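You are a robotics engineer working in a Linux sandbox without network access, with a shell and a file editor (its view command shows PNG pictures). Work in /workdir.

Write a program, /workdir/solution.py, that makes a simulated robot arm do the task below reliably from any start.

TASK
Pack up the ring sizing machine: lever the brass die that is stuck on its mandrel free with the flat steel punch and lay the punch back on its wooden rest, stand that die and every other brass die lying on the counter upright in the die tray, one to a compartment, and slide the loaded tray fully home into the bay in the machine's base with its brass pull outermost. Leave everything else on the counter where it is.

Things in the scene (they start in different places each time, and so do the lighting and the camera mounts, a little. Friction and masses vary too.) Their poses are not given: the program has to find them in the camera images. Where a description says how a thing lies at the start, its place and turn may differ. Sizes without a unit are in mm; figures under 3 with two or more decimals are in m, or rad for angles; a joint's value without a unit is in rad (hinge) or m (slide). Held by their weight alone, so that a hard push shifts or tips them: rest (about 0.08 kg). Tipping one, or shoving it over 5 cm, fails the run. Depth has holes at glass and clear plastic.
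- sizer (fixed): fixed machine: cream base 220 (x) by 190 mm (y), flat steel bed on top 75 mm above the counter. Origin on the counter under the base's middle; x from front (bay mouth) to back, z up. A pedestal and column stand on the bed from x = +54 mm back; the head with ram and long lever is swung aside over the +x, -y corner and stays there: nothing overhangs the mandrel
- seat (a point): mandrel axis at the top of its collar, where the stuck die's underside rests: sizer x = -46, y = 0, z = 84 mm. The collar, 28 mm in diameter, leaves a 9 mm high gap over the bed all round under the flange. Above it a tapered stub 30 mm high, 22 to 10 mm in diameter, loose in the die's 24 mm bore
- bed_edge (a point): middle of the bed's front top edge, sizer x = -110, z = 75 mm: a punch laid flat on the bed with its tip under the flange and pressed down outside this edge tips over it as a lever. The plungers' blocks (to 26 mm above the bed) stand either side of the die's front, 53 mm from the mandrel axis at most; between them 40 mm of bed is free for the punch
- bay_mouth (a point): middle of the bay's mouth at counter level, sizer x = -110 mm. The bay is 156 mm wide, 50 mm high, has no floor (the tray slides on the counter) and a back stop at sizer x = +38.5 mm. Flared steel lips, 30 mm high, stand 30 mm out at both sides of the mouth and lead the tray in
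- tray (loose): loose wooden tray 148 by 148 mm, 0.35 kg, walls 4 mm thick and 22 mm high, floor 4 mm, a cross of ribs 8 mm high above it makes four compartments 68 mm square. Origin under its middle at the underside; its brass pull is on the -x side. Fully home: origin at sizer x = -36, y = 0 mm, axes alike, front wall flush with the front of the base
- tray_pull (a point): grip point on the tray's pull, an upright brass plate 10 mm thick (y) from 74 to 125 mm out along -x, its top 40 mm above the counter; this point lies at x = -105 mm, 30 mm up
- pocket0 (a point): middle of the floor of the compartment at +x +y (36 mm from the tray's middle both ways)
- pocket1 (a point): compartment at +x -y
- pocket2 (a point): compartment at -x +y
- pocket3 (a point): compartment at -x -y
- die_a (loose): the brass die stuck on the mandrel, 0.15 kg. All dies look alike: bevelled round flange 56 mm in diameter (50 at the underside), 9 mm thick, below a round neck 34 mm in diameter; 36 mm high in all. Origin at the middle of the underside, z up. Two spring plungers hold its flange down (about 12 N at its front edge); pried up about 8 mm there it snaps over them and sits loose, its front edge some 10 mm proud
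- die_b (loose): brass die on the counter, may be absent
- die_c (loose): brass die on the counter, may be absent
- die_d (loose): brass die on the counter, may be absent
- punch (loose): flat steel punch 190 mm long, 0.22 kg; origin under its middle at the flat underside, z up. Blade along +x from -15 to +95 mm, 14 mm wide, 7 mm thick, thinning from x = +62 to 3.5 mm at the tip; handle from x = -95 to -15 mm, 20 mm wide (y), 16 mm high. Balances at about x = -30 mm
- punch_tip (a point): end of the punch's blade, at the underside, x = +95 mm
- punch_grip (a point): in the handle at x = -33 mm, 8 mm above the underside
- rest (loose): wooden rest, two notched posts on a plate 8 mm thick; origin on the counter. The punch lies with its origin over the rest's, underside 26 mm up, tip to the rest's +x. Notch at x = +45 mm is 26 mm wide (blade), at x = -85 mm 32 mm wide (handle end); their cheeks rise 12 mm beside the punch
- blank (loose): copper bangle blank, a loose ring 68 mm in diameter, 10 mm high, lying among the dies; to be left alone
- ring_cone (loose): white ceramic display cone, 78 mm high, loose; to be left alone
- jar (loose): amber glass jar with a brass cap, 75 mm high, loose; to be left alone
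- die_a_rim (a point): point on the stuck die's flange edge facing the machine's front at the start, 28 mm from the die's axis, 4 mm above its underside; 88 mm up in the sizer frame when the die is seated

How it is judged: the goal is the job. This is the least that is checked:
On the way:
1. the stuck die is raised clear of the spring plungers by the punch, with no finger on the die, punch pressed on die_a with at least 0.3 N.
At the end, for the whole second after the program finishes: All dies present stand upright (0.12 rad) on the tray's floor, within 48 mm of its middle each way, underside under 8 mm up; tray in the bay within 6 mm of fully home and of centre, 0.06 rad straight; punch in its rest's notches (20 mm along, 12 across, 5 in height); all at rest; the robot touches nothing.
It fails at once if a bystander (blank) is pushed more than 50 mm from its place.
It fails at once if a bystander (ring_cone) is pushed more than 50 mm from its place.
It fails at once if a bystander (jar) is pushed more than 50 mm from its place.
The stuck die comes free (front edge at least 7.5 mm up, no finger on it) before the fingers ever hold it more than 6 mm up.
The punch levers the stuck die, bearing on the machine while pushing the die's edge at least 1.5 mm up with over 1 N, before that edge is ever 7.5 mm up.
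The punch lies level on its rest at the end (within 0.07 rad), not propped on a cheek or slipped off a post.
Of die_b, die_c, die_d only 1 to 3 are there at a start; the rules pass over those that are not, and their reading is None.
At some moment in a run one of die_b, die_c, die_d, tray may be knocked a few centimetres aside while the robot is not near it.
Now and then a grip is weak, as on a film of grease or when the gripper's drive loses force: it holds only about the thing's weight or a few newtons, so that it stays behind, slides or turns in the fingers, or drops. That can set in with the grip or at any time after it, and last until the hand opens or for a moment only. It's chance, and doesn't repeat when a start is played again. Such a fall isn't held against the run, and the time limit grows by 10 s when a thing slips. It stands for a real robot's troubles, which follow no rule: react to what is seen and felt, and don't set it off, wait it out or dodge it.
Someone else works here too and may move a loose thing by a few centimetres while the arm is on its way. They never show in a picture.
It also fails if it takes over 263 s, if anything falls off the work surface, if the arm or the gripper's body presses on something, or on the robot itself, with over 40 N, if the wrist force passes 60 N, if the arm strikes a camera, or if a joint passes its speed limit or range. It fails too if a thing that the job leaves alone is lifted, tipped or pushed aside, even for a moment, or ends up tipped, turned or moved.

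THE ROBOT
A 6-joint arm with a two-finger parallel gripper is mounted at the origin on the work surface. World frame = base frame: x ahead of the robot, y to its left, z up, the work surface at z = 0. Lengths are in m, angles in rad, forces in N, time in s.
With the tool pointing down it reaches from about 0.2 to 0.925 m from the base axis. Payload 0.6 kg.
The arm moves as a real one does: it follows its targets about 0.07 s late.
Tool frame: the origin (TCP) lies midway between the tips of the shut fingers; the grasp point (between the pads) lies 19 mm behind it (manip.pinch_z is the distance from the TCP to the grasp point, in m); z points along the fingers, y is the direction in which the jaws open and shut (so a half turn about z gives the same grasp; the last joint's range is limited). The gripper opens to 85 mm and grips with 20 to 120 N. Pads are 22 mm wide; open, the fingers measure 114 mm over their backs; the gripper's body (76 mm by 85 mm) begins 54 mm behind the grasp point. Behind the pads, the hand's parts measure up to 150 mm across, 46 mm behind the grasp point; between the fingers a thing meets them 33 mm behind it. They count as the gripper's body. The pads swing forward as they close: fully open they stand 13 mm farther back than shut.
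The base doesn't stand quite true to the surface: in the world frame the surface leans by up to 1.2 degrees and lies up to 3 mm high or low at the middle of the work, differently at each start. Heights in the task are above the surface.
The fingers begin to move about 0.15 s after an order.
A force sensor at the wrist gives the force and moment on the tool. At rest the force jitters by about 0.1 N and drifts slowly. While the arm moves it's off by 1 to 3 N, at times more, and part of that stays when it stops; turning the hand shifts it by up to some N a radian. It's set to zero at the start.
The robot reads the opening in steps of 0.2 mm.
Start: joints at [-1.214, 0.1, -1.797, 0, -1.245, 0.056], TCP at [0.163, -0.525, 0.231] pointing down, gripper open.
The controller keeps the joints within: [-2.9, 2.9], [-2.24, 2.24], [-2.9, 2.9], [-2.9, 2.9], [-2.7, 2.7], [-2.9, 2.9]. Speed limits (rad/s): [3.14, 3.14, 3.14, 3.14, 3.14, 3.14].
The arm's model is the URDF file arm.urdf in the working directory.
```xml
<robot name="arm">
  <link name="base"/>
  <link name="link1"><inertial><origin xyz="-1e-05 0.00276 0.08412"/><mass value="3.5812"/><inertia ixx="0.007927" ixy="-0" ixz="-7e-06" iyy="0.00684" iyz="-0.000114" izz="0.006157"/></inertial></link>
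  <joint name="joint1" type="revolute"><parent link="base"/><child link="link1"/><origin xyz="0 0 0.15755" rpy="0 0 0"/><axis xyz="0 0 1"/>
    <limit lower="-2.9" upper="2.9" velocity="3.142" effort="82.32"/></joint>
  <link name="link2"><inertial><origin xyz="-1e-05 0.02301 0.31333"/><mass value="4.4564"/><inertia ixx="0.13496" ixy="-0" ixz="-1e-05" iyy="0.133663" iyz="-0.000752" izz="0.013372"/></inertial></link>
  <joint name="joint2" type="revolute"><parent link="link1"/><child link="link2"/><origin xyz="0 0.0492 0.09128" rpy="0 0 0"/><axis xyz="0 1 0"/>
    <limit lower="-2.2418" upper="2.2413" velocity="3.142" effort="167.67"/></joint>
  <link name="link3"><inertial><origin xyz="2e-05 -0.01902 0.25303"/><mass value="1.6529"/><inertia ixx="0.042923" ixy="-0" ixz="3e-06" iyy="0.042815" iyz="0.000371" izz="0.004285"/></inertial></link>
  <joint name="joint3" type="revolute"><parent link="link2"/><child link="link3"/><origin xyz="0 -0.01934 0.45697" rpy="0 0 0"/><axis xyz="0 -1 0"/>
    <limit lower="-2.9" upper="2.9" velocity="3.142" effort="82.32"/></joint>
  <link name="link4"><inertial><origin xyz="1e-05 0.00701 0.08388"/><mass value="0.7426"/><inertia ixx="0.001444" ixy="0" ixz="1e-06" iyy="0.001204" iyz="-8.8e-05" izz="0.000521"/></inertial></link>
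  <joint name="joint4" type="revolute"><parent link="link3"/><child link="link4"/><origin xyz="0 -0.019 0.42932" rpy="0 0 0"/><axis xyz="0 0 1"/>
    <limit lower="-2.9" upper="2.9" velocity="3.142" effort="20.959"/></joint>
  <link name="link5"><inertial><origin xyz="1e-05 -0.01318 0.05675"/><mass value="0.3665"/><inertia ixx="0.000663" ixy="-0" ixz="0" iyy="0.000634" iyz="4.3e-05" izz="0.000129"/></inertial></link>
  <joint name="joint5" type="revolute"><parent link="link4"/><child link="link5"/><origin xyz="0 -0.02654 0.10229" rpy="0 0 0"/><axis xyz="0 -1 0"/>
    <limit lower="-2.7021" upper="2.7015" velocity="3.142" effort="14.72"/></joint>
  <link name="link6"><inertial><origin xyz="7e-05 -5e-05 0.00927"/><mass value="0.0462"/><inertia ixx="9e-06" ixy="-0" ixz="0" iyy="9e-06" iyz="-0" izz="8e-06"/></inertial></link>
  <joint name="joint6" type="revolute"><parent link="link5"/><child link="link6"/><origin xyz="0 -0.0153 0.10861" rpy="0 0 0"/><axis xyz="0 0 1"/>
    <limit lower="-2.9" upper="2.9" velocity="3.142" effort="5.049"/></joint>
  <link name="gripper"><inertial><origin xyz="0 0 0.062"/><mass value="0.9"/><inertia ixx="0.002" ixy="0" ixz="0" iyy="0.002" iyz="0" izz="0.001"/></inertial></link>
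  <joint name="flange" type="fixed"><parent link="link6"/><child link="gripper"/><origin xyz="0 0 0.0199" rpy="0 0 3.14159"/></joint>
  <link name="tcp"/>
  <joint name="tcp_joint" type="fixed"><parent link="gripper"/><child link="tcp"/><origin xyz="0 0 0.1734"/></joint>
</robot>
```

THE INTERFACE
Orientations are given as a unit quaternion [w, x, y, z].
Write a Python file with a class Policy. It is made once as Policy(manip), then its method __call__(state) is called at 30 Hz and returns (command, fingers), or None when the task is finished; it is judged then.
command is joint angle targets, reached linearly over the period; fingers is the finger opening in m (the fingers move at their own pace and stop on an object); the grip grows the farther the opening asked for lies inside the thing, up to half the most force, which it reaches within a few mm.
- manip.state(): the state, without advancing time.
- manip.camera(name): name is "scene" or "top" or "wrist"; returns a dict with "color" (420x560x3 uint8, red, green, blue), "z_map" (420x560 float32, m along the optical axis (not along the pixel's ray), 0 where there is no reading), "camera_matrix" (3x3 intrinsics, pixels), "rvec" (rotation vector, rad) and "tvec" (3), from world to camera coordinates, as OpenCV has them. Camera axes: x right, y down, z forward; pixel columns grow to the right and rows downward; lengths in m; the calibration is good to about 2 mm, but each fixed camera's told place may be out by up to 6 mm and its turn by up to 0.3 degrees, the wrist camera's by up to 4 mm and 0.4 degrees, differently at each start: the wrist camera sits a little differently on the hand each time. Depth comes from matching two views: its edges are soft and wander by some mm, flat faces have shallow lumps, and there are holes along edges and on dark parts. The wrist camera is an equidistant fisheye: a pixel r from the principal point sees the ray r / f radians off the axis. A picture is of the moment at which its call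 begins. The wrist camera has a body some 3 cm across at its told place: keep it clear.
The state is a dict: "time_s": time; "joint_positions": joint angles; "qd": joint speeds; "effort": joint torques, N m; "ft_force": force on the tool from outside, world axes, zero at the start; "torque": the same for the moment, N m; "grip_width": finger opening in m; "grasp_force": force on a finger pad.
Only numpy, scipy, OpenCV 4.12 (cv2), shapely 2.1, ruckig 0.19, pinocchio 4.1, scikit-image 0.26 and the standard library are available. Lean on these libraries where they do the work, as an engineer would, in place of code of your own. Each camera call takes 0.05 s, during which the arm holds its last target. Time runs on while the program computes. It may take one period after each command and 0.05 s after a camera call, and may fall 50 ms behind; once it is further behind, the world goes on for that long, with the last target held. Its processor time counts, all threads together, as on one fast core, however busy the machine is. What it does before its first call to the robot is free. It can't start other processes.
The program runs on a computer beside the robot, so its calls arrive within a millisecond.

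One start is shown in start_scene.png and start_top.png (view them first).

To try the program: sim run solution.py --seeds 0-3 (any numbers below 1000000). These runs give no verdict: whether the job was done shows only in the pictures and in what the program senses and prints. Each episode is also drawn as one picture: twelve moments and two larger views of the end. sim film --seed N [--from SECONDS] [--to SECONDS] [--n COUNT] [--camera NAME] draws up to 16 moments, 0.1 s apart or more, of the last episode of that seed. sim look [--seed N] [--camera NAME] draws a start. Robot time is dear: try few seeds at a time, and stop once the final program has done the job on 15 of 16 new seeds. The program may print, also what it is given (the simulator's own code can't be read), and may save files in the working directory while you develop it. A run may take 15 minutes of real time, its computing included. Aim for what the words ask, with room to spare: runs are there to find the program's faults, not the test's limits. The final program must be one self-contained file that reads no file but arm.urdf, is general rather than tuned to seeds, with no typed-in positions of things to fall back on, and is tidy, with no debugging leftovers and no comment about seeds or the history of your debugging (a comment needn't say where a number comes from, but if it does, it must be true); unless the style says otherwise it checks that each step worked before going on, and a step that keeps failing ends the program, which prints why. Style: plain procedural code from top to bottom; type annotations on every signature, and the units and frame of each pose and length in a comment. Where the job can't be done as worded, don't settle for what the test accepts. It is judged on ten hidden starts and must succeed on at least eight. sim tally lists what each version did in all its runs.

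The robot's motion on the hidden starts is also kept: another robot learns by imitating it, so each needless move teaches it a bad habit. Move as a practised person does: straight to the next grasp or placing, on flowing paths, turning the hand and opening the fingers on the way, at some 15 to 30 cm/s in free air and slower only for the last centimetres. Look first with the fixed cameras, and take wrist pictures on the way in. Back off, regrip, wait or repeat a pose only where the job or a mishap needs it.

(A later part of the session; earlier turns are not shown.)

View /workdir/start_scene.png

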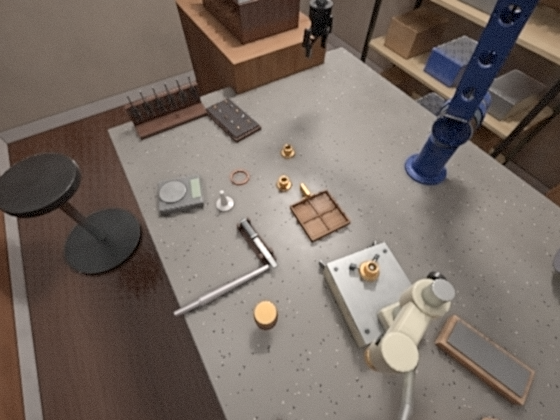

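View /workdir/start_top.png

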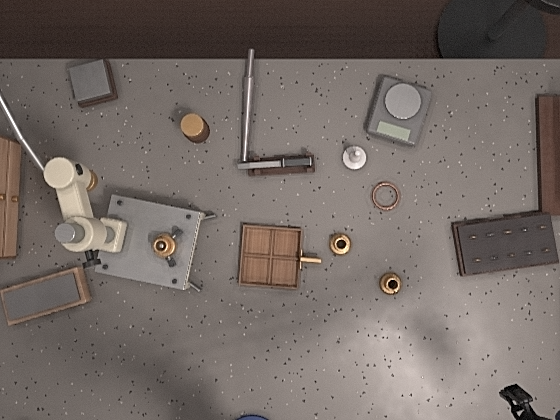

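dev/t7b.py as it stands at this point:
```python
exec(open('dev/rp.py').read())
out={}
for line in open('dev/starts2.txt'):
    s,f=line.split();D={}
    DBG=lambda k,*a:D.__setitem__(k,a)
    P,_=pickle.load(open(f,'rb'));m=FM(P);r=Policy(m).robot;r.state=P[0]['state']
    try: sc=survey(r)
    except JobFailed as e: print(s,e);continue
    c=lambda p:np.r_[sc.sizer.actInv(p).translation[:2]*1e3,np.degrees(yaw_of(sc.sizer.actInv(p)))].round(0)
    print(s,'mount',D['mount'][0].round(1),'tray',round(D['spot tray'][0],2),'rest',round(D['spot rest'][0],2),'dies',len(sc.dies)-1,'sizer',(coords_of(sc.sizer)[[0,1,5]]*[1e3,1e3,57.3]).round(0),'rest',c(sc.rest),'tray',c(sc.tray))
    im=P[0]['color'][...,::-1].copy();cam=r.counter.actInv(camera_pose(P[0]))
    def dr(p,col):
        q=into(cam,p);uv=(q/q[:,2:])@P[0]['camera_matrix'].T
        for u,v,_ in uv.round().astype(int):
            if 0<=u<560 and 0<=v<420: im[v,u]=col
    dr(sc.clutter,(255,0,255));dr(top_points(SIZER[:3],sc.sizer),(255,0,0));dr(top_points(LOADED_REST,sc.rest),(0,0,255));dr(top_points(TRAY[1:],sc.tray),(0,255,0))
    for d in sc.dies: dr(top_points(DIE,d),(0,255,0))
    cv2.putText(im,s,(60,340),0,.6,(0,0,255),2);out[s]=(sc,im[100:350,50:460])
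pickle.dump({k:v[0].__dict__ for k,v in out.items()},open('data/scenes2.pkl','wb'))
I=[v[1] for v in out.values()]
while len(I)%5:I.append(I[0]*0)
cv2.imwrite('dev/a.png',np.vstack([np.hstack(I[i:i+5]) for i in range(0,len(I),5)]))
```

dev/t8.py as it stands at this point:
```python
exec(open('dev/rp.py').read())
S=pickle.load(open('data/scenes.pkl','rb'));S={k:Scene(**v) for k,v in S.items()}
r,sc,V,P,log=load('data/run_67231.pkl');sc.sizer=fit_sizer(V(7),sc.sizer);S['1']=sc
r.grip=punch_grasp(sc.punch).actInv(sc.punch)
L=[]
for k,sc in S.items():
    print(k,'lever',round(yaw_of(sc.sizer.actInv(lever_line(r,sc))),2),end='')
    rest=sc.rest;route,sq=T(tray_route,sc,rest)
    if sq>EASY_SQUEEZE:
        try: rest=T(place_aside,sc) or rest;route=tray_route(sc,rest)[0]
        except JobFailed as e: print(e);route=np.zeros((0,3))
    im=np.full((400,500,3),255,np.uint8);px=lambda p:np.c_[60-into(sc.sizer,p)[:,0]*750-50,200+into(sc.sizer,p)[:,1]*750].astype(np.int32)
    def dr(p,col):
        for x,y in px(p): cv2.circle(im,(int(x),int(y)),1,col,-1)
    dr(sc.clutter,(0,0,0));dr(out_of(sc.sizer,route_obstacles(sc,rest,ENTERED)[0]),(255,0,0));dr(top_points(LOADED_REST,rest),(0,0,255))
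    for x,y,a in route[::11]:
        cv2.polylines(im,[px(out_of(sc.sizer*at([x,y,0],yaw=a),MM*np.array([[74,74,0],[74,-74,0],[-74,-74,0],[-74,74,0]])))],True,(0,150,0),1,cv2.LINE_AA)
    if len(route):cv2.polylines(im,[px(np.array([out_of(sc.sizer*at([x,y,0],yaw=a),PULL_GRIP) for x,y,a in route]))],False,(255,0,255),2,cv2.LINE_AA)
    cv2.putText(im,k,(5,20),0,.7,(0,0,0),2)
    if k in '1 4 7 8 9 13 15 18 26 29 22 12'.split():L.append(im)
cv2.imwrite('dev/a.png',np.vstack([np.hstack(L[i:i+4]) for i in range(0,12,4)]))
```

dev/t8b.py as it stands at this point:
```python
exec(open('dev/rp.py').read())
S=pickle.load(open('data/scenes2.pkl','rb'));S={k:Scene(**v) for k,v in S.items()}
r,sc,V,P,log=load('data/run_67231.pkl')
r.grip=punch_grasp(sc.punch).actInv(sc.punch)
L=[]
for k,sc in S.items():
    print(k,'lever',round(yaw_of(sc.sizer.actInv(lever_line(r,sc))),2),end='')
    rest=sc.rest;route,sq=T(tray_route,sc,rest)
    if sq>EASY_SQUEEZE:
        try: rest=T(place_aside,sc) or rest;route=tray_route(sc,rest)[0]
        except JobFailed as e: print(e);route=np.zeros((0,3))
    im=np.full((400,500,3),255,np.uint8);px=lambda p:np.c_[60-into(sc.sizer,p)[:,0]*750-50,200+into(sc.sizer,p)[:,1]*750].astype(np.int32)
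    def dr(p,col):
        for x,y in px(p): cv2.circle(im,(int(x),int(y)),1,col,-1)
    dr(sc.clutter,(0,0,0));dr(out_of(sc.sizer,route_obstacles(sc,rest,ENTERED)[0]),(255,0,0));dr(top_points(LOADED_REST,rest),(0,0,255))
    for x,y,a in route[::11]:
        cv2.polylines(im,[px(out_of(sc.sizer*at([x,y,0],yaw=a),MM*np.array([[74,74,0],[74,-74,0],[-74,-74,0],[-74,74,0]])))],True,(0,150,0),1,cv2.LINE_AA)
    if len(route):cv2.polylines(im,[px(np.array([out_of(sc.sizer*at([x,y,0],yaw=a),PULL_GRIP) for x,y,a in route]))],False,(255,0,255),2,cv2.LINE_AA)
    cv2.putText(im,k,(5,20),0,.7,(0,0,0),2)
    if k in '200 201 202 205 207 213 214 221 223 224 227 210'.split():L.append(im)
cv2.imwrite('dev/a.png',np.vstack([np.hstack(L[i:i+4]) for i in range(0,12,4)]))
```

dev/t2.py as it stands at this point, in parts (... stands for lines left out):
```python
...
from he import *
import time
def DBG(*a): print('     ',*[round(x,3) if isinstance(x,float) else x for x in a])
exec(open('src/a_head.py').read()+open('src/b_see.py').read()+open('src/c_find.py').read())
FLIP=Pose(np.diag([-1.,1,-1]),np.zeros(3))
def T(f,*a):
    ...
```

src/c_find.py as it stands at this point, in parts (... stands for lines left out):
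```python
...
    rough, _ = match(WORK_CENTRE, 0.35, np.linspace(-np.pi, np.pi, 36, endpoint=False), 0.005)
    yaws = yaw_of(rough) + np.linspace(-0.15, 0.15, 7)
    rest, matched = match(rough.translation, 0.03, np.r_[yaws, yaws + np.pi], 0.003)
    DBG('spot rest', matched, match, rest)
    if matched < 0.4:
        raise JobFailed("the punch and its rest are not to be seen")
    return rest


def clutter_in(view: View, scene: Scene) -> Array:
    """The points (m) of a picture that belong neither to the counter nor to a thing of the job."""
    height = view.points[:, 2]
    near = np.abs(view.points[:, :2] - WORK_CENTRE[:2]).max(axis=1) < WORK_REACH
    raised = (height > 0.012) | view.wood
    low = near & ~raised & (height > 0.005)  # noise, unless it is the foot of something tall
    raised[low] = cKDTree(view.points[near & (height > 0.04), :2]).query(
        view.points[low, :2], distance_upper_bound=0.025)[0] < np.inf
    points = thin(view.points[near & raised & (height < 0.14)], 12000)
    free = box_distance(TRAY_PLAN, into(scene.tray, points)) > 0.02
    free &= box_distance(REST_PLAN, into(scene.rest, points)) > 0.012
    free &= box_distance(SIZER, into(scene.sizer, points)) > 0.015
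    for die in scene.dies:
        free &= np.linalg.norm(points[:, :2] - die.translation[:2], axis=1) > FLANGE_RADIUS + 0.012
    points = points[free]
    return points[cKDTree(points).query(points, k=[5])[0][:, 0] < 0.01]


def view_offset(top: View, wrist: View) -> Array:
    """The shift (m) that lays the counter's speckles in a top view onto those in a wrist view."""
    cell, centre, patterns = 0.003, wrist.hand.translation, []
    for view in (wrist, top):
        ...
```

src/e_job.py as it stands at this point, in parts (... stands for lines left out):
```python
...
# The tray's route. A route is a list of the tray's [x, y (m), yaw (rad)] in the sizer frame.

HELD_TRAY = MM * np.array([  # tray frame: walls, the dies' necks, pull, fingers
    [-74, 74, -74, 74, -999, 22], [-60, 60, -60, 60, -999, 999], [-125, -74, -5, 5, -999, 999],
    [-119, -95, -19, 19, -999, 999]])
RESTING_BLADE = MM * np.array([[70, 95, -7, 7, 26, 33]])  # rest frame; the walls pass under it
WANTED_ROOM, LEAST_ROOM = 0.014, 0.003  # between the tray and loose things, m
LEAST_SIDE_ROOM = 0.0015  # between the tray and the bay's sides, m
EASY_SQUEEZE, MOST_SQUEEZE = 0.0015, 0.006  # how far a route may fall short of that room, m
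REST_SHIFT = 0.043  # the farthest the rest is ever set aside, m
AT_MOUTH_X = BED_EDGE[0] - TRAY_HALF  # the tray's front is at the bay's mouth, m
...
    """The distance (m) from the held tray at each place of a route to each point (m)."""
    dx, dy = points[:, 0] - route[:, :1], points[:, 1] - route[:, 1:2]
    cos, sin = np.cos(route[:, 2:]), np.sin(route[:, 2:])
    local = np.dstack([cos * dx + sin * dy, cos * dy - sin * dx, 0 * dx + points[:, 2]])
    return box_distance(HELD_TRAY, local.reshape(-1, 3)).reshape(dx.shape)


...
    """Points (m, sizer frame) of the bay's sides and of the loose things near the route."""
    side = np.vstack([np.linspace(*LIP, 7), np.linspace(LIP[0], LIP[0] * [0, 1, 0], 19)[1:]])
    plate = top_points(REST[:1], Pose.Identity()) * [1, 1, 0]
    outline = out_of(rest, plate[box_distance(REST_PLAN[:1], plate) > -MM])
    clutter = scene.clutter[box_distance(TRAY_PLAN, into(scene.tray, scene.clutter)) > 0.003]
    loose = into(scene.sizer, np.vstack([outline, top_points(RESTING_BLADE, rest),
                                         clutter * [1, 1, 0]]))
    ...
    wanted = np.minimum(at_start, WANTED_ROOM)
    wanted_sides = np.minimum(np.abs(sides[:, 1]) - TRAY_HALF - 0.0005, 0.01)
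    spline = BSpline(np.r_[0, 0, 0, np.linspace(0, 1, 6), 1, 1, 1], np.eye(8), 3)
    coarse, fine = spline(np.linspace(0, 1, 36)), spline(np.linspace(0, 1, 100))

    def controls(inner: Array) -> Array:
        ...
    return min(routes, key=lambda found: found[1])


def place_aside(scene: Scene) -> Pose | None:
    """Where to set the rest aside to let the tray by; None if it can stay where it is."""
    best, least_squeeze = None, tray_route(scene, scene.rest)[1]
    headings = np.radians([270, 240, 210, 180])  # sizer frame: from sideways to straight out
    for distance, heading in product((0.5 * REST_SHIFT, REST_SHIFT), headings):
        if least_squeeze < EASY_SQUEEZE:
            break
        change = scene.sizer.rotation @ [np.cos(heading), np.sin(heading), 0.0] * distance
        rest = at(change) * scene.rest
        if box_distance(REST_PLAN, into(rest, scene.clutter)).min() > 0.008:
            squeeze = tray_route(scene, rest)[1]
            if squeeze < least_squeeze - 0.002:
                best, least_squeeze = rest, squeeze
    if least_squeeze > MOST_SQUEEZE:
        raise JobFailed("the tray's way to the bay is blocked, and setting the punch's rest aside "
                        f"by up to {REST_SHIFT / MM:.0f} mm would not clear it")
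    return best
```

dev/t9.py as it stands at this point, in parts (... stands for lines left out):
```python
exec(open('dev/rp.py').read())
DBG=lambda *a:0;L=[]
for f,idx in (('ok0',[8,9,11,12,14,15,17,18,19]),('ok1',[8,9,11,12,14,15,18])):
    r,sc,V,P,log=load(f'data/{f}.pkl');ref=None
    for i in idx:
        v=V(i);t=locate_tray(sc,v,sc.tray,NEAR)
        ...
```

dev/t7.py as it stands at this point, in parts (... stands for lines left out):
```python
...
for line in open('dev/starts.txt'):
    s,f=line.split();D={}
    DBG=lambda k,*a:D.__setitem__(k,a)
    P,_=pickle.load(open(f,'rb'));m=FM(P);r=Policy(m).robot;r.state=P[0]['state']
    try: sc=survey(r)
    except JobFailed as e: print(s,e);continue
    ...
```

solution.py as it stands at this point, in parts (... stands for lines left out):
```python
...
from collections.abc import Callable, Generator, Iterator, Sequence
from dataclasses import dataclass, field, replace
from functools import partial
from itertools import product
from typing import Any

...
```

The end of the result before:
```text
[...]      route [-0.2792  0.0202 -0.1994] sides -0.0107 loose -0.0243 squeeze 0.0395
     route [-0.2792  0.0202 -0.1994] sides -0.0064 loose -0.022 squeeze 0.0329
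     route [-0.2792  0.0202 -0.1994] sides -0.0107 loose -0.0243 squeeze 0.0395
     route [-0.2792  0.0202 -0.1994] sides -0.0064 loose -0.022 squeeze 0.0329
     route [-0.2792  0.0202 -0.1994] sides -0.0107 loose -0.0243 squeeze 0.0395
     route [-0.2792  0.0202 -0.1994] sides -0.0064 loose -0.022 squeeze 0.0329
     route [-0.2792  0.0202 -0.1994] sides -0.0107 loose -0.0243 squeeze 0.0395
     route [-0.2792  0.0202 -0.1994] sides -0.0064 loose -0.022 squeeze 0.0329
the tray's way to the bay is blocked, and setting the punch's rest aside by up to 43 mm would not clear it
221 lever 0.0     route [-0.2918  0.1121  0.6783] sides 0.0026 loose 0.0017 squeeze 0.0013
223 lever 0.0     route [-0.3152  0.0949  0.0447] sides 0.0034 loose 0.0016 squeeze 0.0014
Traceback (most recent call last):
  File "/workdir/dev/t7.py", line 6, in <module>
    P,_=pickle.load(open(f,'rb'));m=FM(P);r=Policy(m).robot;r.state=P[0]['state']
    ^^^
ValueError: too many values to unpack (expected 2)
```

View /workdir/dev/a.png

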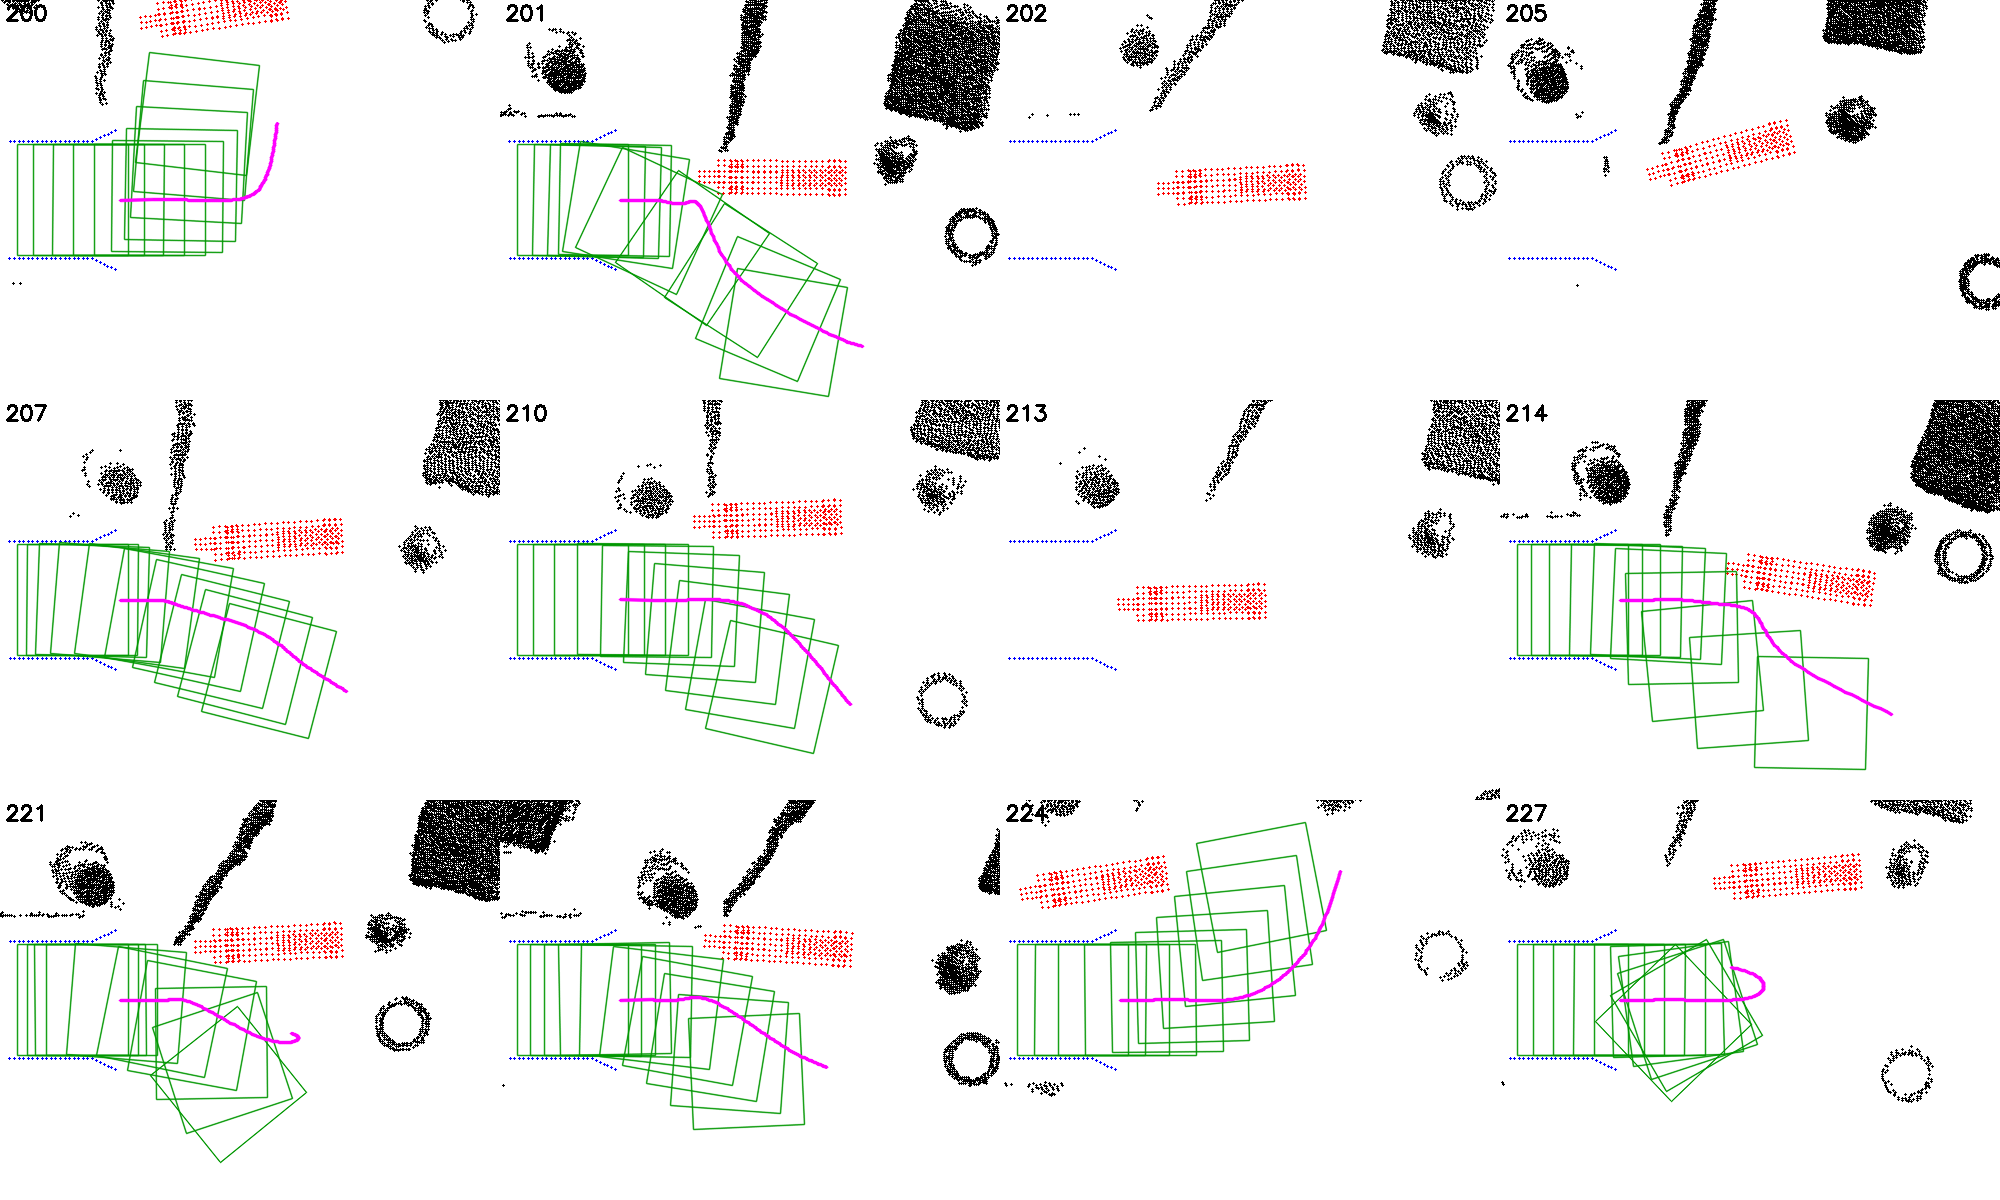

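```bash
cd /workdir && python - <<'E'
exec(open('dev/ed.py').read())
s=open('src/c_find.py').read()
a=s.index('def clutter_in');b=s.index('def view_offset')
s=s[:a]+'''def clutter_in(view: View, scene: Scene) -> Array:
    """The points (m) of a picture that belong neither to the counter nor to a thing of the job."""
    height = view.points[:, 2]
    near = np.abs(view.points[:, :2] - WORK_CENTRE[:2]).max(axis=1) < WORK_REACH
    chosen = np.flatnonzero(near & (height < 0.14) & ((height > 0.005) | view.wood))
    points, wood = view.points[thin(chosen, 20000)], view.wood[thin(chosen, 20000)]
    free = box_distance(TRAY_PLAN, into(scene.tray, points)) > 0.02
    free &= box_distance(REST_PLAN, into(scene.rest, points)) > 0.012
    free &= box_distance(SIZER, into(scene.sizer, points)) > 0.018
    for die in scene.dies:
        free &= np.linalg.norm(points[:, :2] - die.translation[:2], axis=1) > FLANGE_RADIUS + 0.012
    points, wood = points[free], wood[free]
    # A low grey point is noise, unless it is on the foot of something tall
    to_tall = cKDTree(points[points[:, 2] > 0.04, :2]).query(points[:, :2], k=[5],
                                                             distance_upper_bound=0.027)[0][:, 0]
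    points = points[wood | (points[:, 2] > 0.012) | np.isfinite(to_tall)]
    return points[cKDTree(points).query(points, k=[5])[0][:, 0] < 0.01]


'''+s[b:]
open('src/c_find.py','w').write(s)
sub('c',"DBG('spot rest', matched, match, rest)","DBG('spot rest', matched)")
s=open('src/e_job.py').read()
a=s.index('def place_aside');b=s.index('    if least_squeeze > MOST_SQUEEZE')
s=s[:a]+'''def place_aside(scene: Scene) -> Pose | None:
    """Where to set the rest aside to let the tray by; None if it can stay where it is."""
    def is_free(rest: Pose) -> bool:
        return box_distance(REST_PLAN, into(rest, scene.clutter)).min() > 0.007

    best, least_squeeze = None, tray_route(scene, scene.rest)[1]
    distances = np.linspace(0.0, min(0.015 + 3 * least_squeeze, REST_SHIFT), 7)[1:]
    for heading in np.radians([270, 240, 210, 180]):  # sizer frame: from sideways to straight out
        if least_squeeze < EASY_SQUEEZE:
            break
        way = scene.sizer.rotation @ [np.cos(heading), np.sin(heading), 0.0]
        places = list(takewhile(is_free, (at(way * far) * scene.rest for far in distances)))
        if places and (squeeze := tray_route(scene, places[-1])[1]) < least_squeeze - MM:
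            best, least_squeeze = places[-1], squeeze
'''+s[b:]
open('src/e_job.py','w').write(s)
sub('a','from itertools import product','from itertools import takewhile')
sub('e','0.0015, 0.006','0.002, 0.007')
sub('e','[-74, 74, -74, 74, -999, 22], [-60','[-74, 74, -74, 74, -999, 22], [-60')
sub('e','''    outline = out_of(rest, plate[box_distance(REST_PLAN[:1], plate) > -MM])
''','''    outline = out_of(rest, plate[box_distance(REST_PLAN[:1], plate) > -MM])
''')
sub('e','''    local = np.dstack([cos * dx + sin * dy, cos * dy - sin * dx, 0 * dx + points[:, 2]])
''','''    height = np.where(points[:, 2] > 0.01, points[:, 2], -1.0)  # on the counter there is no way over
    local = np.dstack([cos * dx + sin * dy, cos * dy - sin * dx, np.broadcast_to(height, dx.shape)])
''')
sub('e','''    height = np.where(points[:, 2] > 0.01, points[:, 2], -1.0)  # on the counter there is no way over
''','''    height = np.where(points[:, 2] > 0.01, points[:, 2], -0.5)  # low points count in plan only
''')
sub('e','coarse, fine = spline(np.linspace(0, 1, 36))','coarse, fine = spline(np.linspace(0, 1, 48))')
E
sed -i "s/P,_=pickle.load(open(f,'rb'))/P=pickle.load(open(f,'rb'))[0]/" dev/t7.py
python dev/t7.py | grep -v mount; python dev/t7b.py | grep -v mount; python dev/t8.py | grep -v "^ " | cut -c1-150 | grep -v "tray_route\|squeeze 0.0$";  python dev/t8b.py | cut -c1-150 | grep -v "tray_route\|squeeze 0.0$"; python - <<'E'
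exec(open('/workdir/dev/rp.py').read())
for f in ('scenes','scenes2'):
  for k,v in pickle.load(open(f'data/{f}.pkl','rb')).items():
    q=into(v['sizer'],v['clutter']);n=((abs(q[:,1])<.078)&(q[:,0]>-.2)).sum()
    if n: print(k,'clutter in lane',n)
E
```

View /workdir/dev/a.png

```text
4 lever 0.0     route [-0.251   0.1131  0.0945] sides 0.001 loose 0.0025 squeeze 0.001
7 lever 0.0     route [-0.3661  0.1441  0.2193] sides -0.0138 loose -0.0055 squeeze 0.0238
place_aside 1218ms
8 lever 0.0     route [-0.2928  0.0752 -0.2942] sides -0.0019 loose -0.0003 squeeze 0.0067
place_aside 382ms
9 lever -0.24     route [-0.4225  0.1207 -0.723 ] sides -0.0381 loose -0.0444 squeeze 0.087
the tray's way to the bay is blocked, and setting the punch's rest aside by up to 43 mm would not clear it
1 lever -0.08     route [-0.2592  0.1261 -0.2317] sides -0.0124 loose -0.0131 squeeze 0.0301
place_aside 1171ms
     mount [ 2.5658 -2.062  -0.3459  3.5792]
     spot tray 0.8508 1
     spot rest 0.6876
     survey [619. 229.  91.] [660. -55.  90.] [500. -31.  78.] [619. 183.   0.] [ 527. -294.    0.] [ 411. -301.    0.]
     offset [  3.9 -10.5   0. ]
     rest 0.8368 0.9599 [-0.1  0.3] -0.0151
     punch on rest 0.9388 [ 1.2 -0.4 -0.1] 0.0012 -0.0069
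201 lever 0.0     route [-0.3645  0.177  -0.1694] sides -0.0014 loose -0.0047 squeeze 0.0106
     route [-0.3645  0.177  -0.1694] sides -0.0008 loose -0.0049 squeeze 0.0102
     route [-0.3645  0.177  -0.1694] sides -0.0014 loose -0.0047 squeeze 0.0106
     route [-0.3645  0.177  -0.1694] sides -0.0008 loose -0.0049 squeeze 0.0102
     route [-0.3645  0.177  -0.1694] sides -0.0007 loose -0.0017 squeeze 0.0069
     route [-0.3645  0.177  -0.1694] sides -0.0004 loose -0.0029 squeeze 0.0078
     route [-0.3645  0.177  -0.1694] sides 0.0024 loose -0.0023 squeeze 0.0053
     route [-0.3645  0.177  -0.1694] sides -0.0054 loose -0.0013 squeeze 0.0112
place_aside 976ms
     route [-0.3645  0.177  -0.1694] sides 0.0024 loose -0.0023 squeeze 0.0053
     route [-0.3645  0.177  -0.1694] sides -0.0054 loose -0.0013 squeeze 0.0112
202 lever -0.16     route [-0.305   0.1292 -0.0547] sides -0.0157 loose -0.0165 squeeze 0.0366
     route [-0.305   0.1292 -0.0547] sides -0.0159 loose -0.0186 squeeze 0.0389
     route [-0.305   0.1292 -0.0547] sides -0.0157 loose -0.0165 squeeze 0.0366
     route [-0.305   0.1292 -0.0547] sides -0.0159 loose -0.0186 squeeze 0.0389
     route [-0.305   0.1292 -0.0547] sides -0.0025 loose -0.0028 squeeze 0.0099
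     route [-0.305   0.1292 -0.0547] sides -0.0025 loose -0.0027 squeeze 0.0097
     route [-0.305   0.1292 -0.0547] sides -0.0007 loose -0.0013 squeeze 0.0065
     route [-0.305   0.1292 -0.0547] sides -0.0007 loose -0.0019 squeeze 0.0071
     route [-0.305   0.1292 -0.0547] sides -0.0 loose -0.0037 squeeze 0.0083
     route [-0.305   0.1292 -0.0547] sides -0.0007 loose -0.002 squeeze 0.0072
     route [-0.305   0.1292 -0.0547] sides -0.0022 loose -0.0028 squeeze 0.0095
     route [-0.305   0.1292 -0.0547] sides -0.0022 loose -0.0024 squeeze 0.0091
place_aside 1559ms
     route [-0.305   0.1292 -0.0547] sides -0.0007 loose -0.0013 squeeze 0.0065
     route [-0.305   0.1292 -0.0547] sides -0.0007 loose -0.0019 squeeze 0.0071
205 lever 0.0     route [-0.2731  0.0834  0.374 ] sides -0.0177 loose -0.0182 squeeze 0.0404
     route [-0.2731  0.0834  0.374 ] sides -0.0105 loose -0.0127 squeeze 0.0277
     route [-0.2731  0.0834  0.374 ] sides -0.0177 loose -0.0182 squeeze 0.0404
     route [-0.2731  0.0834  0.374 ] sides -0.0105 loose -0.0127 squeeze 0.0277
     route [-0.2731  0.0834  0.374 ] sides -0.0062 loose -0.0044 squeeze 0.0151
     route [-0.2731  0.0834  0.374 ] sides -0.0062 loose -0.005 squeeze 0.0157
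     route [-0.2731  0.0834  0.374 ] sides 0.0005 loose 0.0 squeeze 0.004
     route [-0.2731  0.0834  0.374 ] sides 0.0008 loose -0.0003 squeeze 0.004
     route [-0.2731  0.0834  0.374 ] sides -0.0006 loose -0.0016 squeeze 0.0067
     route [-0.2731  0.0834  0.374 ] sides -0.0002 loose -0.002 squeeze 0.0067
place_aside 1444ms
     route [-0.2731  0.0834  0.374 ] sides 0.0005 loose 0.0 squeeze 0.004
     route [-0.2731  0.0834  0.374 ] sides 0.0008 loose -0.0003 squeeze 0.004
207 lever 0.0     route [-0.3451  0.0951 -0.2542] sides 0.0011 loose 0.0029 squeeze 0.0005
213 lever 0.24     route [-0.4029  0.1288  0.0745] sides -0.0703 loose -0.0119 squeeze 0.0867
     route [-0.4029  0.1288  0.0745] sides -0.0462 loose -0.0422 squeeze 0.0929
     route [-0.4029  0.1288  0.0745] sides -0.0703 loose -0.0119 squeeze 0.0867
     route [-0.4029  0.1288  0.0745] sides -0.0462 loose -0.0422 squeeze 0.0929
     route [-0.4029  0.1288  0.0745] sides -0.0338 loose -0.0357 squeeze 0.074
     route [-0.4029  0.1288  0.0745] sides -0.0238 loose -0.0296 squeeze 0.0579
     route [-0.4029  0.1288  0.0745] sides -0.021 loose -0.0211 squeeze 0.0467
     route [-0.4029  0.1288  0.0745] sides -0.0233 loose -0.0218 squeeze 0.0497
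     route [-0.4029  0.1288  0.0745] sides -0.0256 loose -0.0269 squeeze 0.057
     route [-0.4029  0.1288  0.0745] sides -0.0229 loose -0.0253 squeeze 0.0527
     route [-0.4029  0.1288  0.0745] sides -0.0233 loose -0.0314 squeeze 0.0592
     route [-0.4029  0.1288  0.0745] sides -0.0374 loose -0.03 squeeze 0.0718
the tray's way to the bay is blocked, and setting the punch's rest aside by up to 43 mm would not clear it
214 lever 0.0     route [-0.402   0.1505 -0.02  ] sides -0.0068 loose -0.0017 squeeze 0.013
     route [-0.402   0.1505 -0.02  ] sides -0.0016 loose 0.0026 squeeze 0.0035
     route [-0.402   0.1505 -0.02  ] sides -0.0068 loose -0.0017 squeeze 0.013
     route [-0.402   0.1505 -0.02  ] sides -0.0016 loose 0.0026 squeeze 0.0035
     route [-0.402   0.1505 -0.02  ] sides -0.0003 loose -0.0051 squeeze 0.0099
     route [-0.402   0.1505 -0.02  ] sides 0.0027 loose 0.0009 squeeze 0.0021
place_aside 929ms
221 lever 0.0     route [-0.2918  0.1121  0.6783] sides 0.0027 loose 0.0016 squeeze 0.0014
223 lever 0.0     route [-0.3152  0.0949  0.0447] sides 0.0033 loose 0.0025 squeeze 0.0005
7 clutter in lane 13
17 clutter in lane 4
20 clutter in lane 30
22 clutter in lane 1
25 clutter in lane 62
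26 clutter in lane 3
29 clutter in lane 79
203 clutter in lane 18
205 clutter in lane 1
226 clutter in lane 348
228 clutter in lane 1
```

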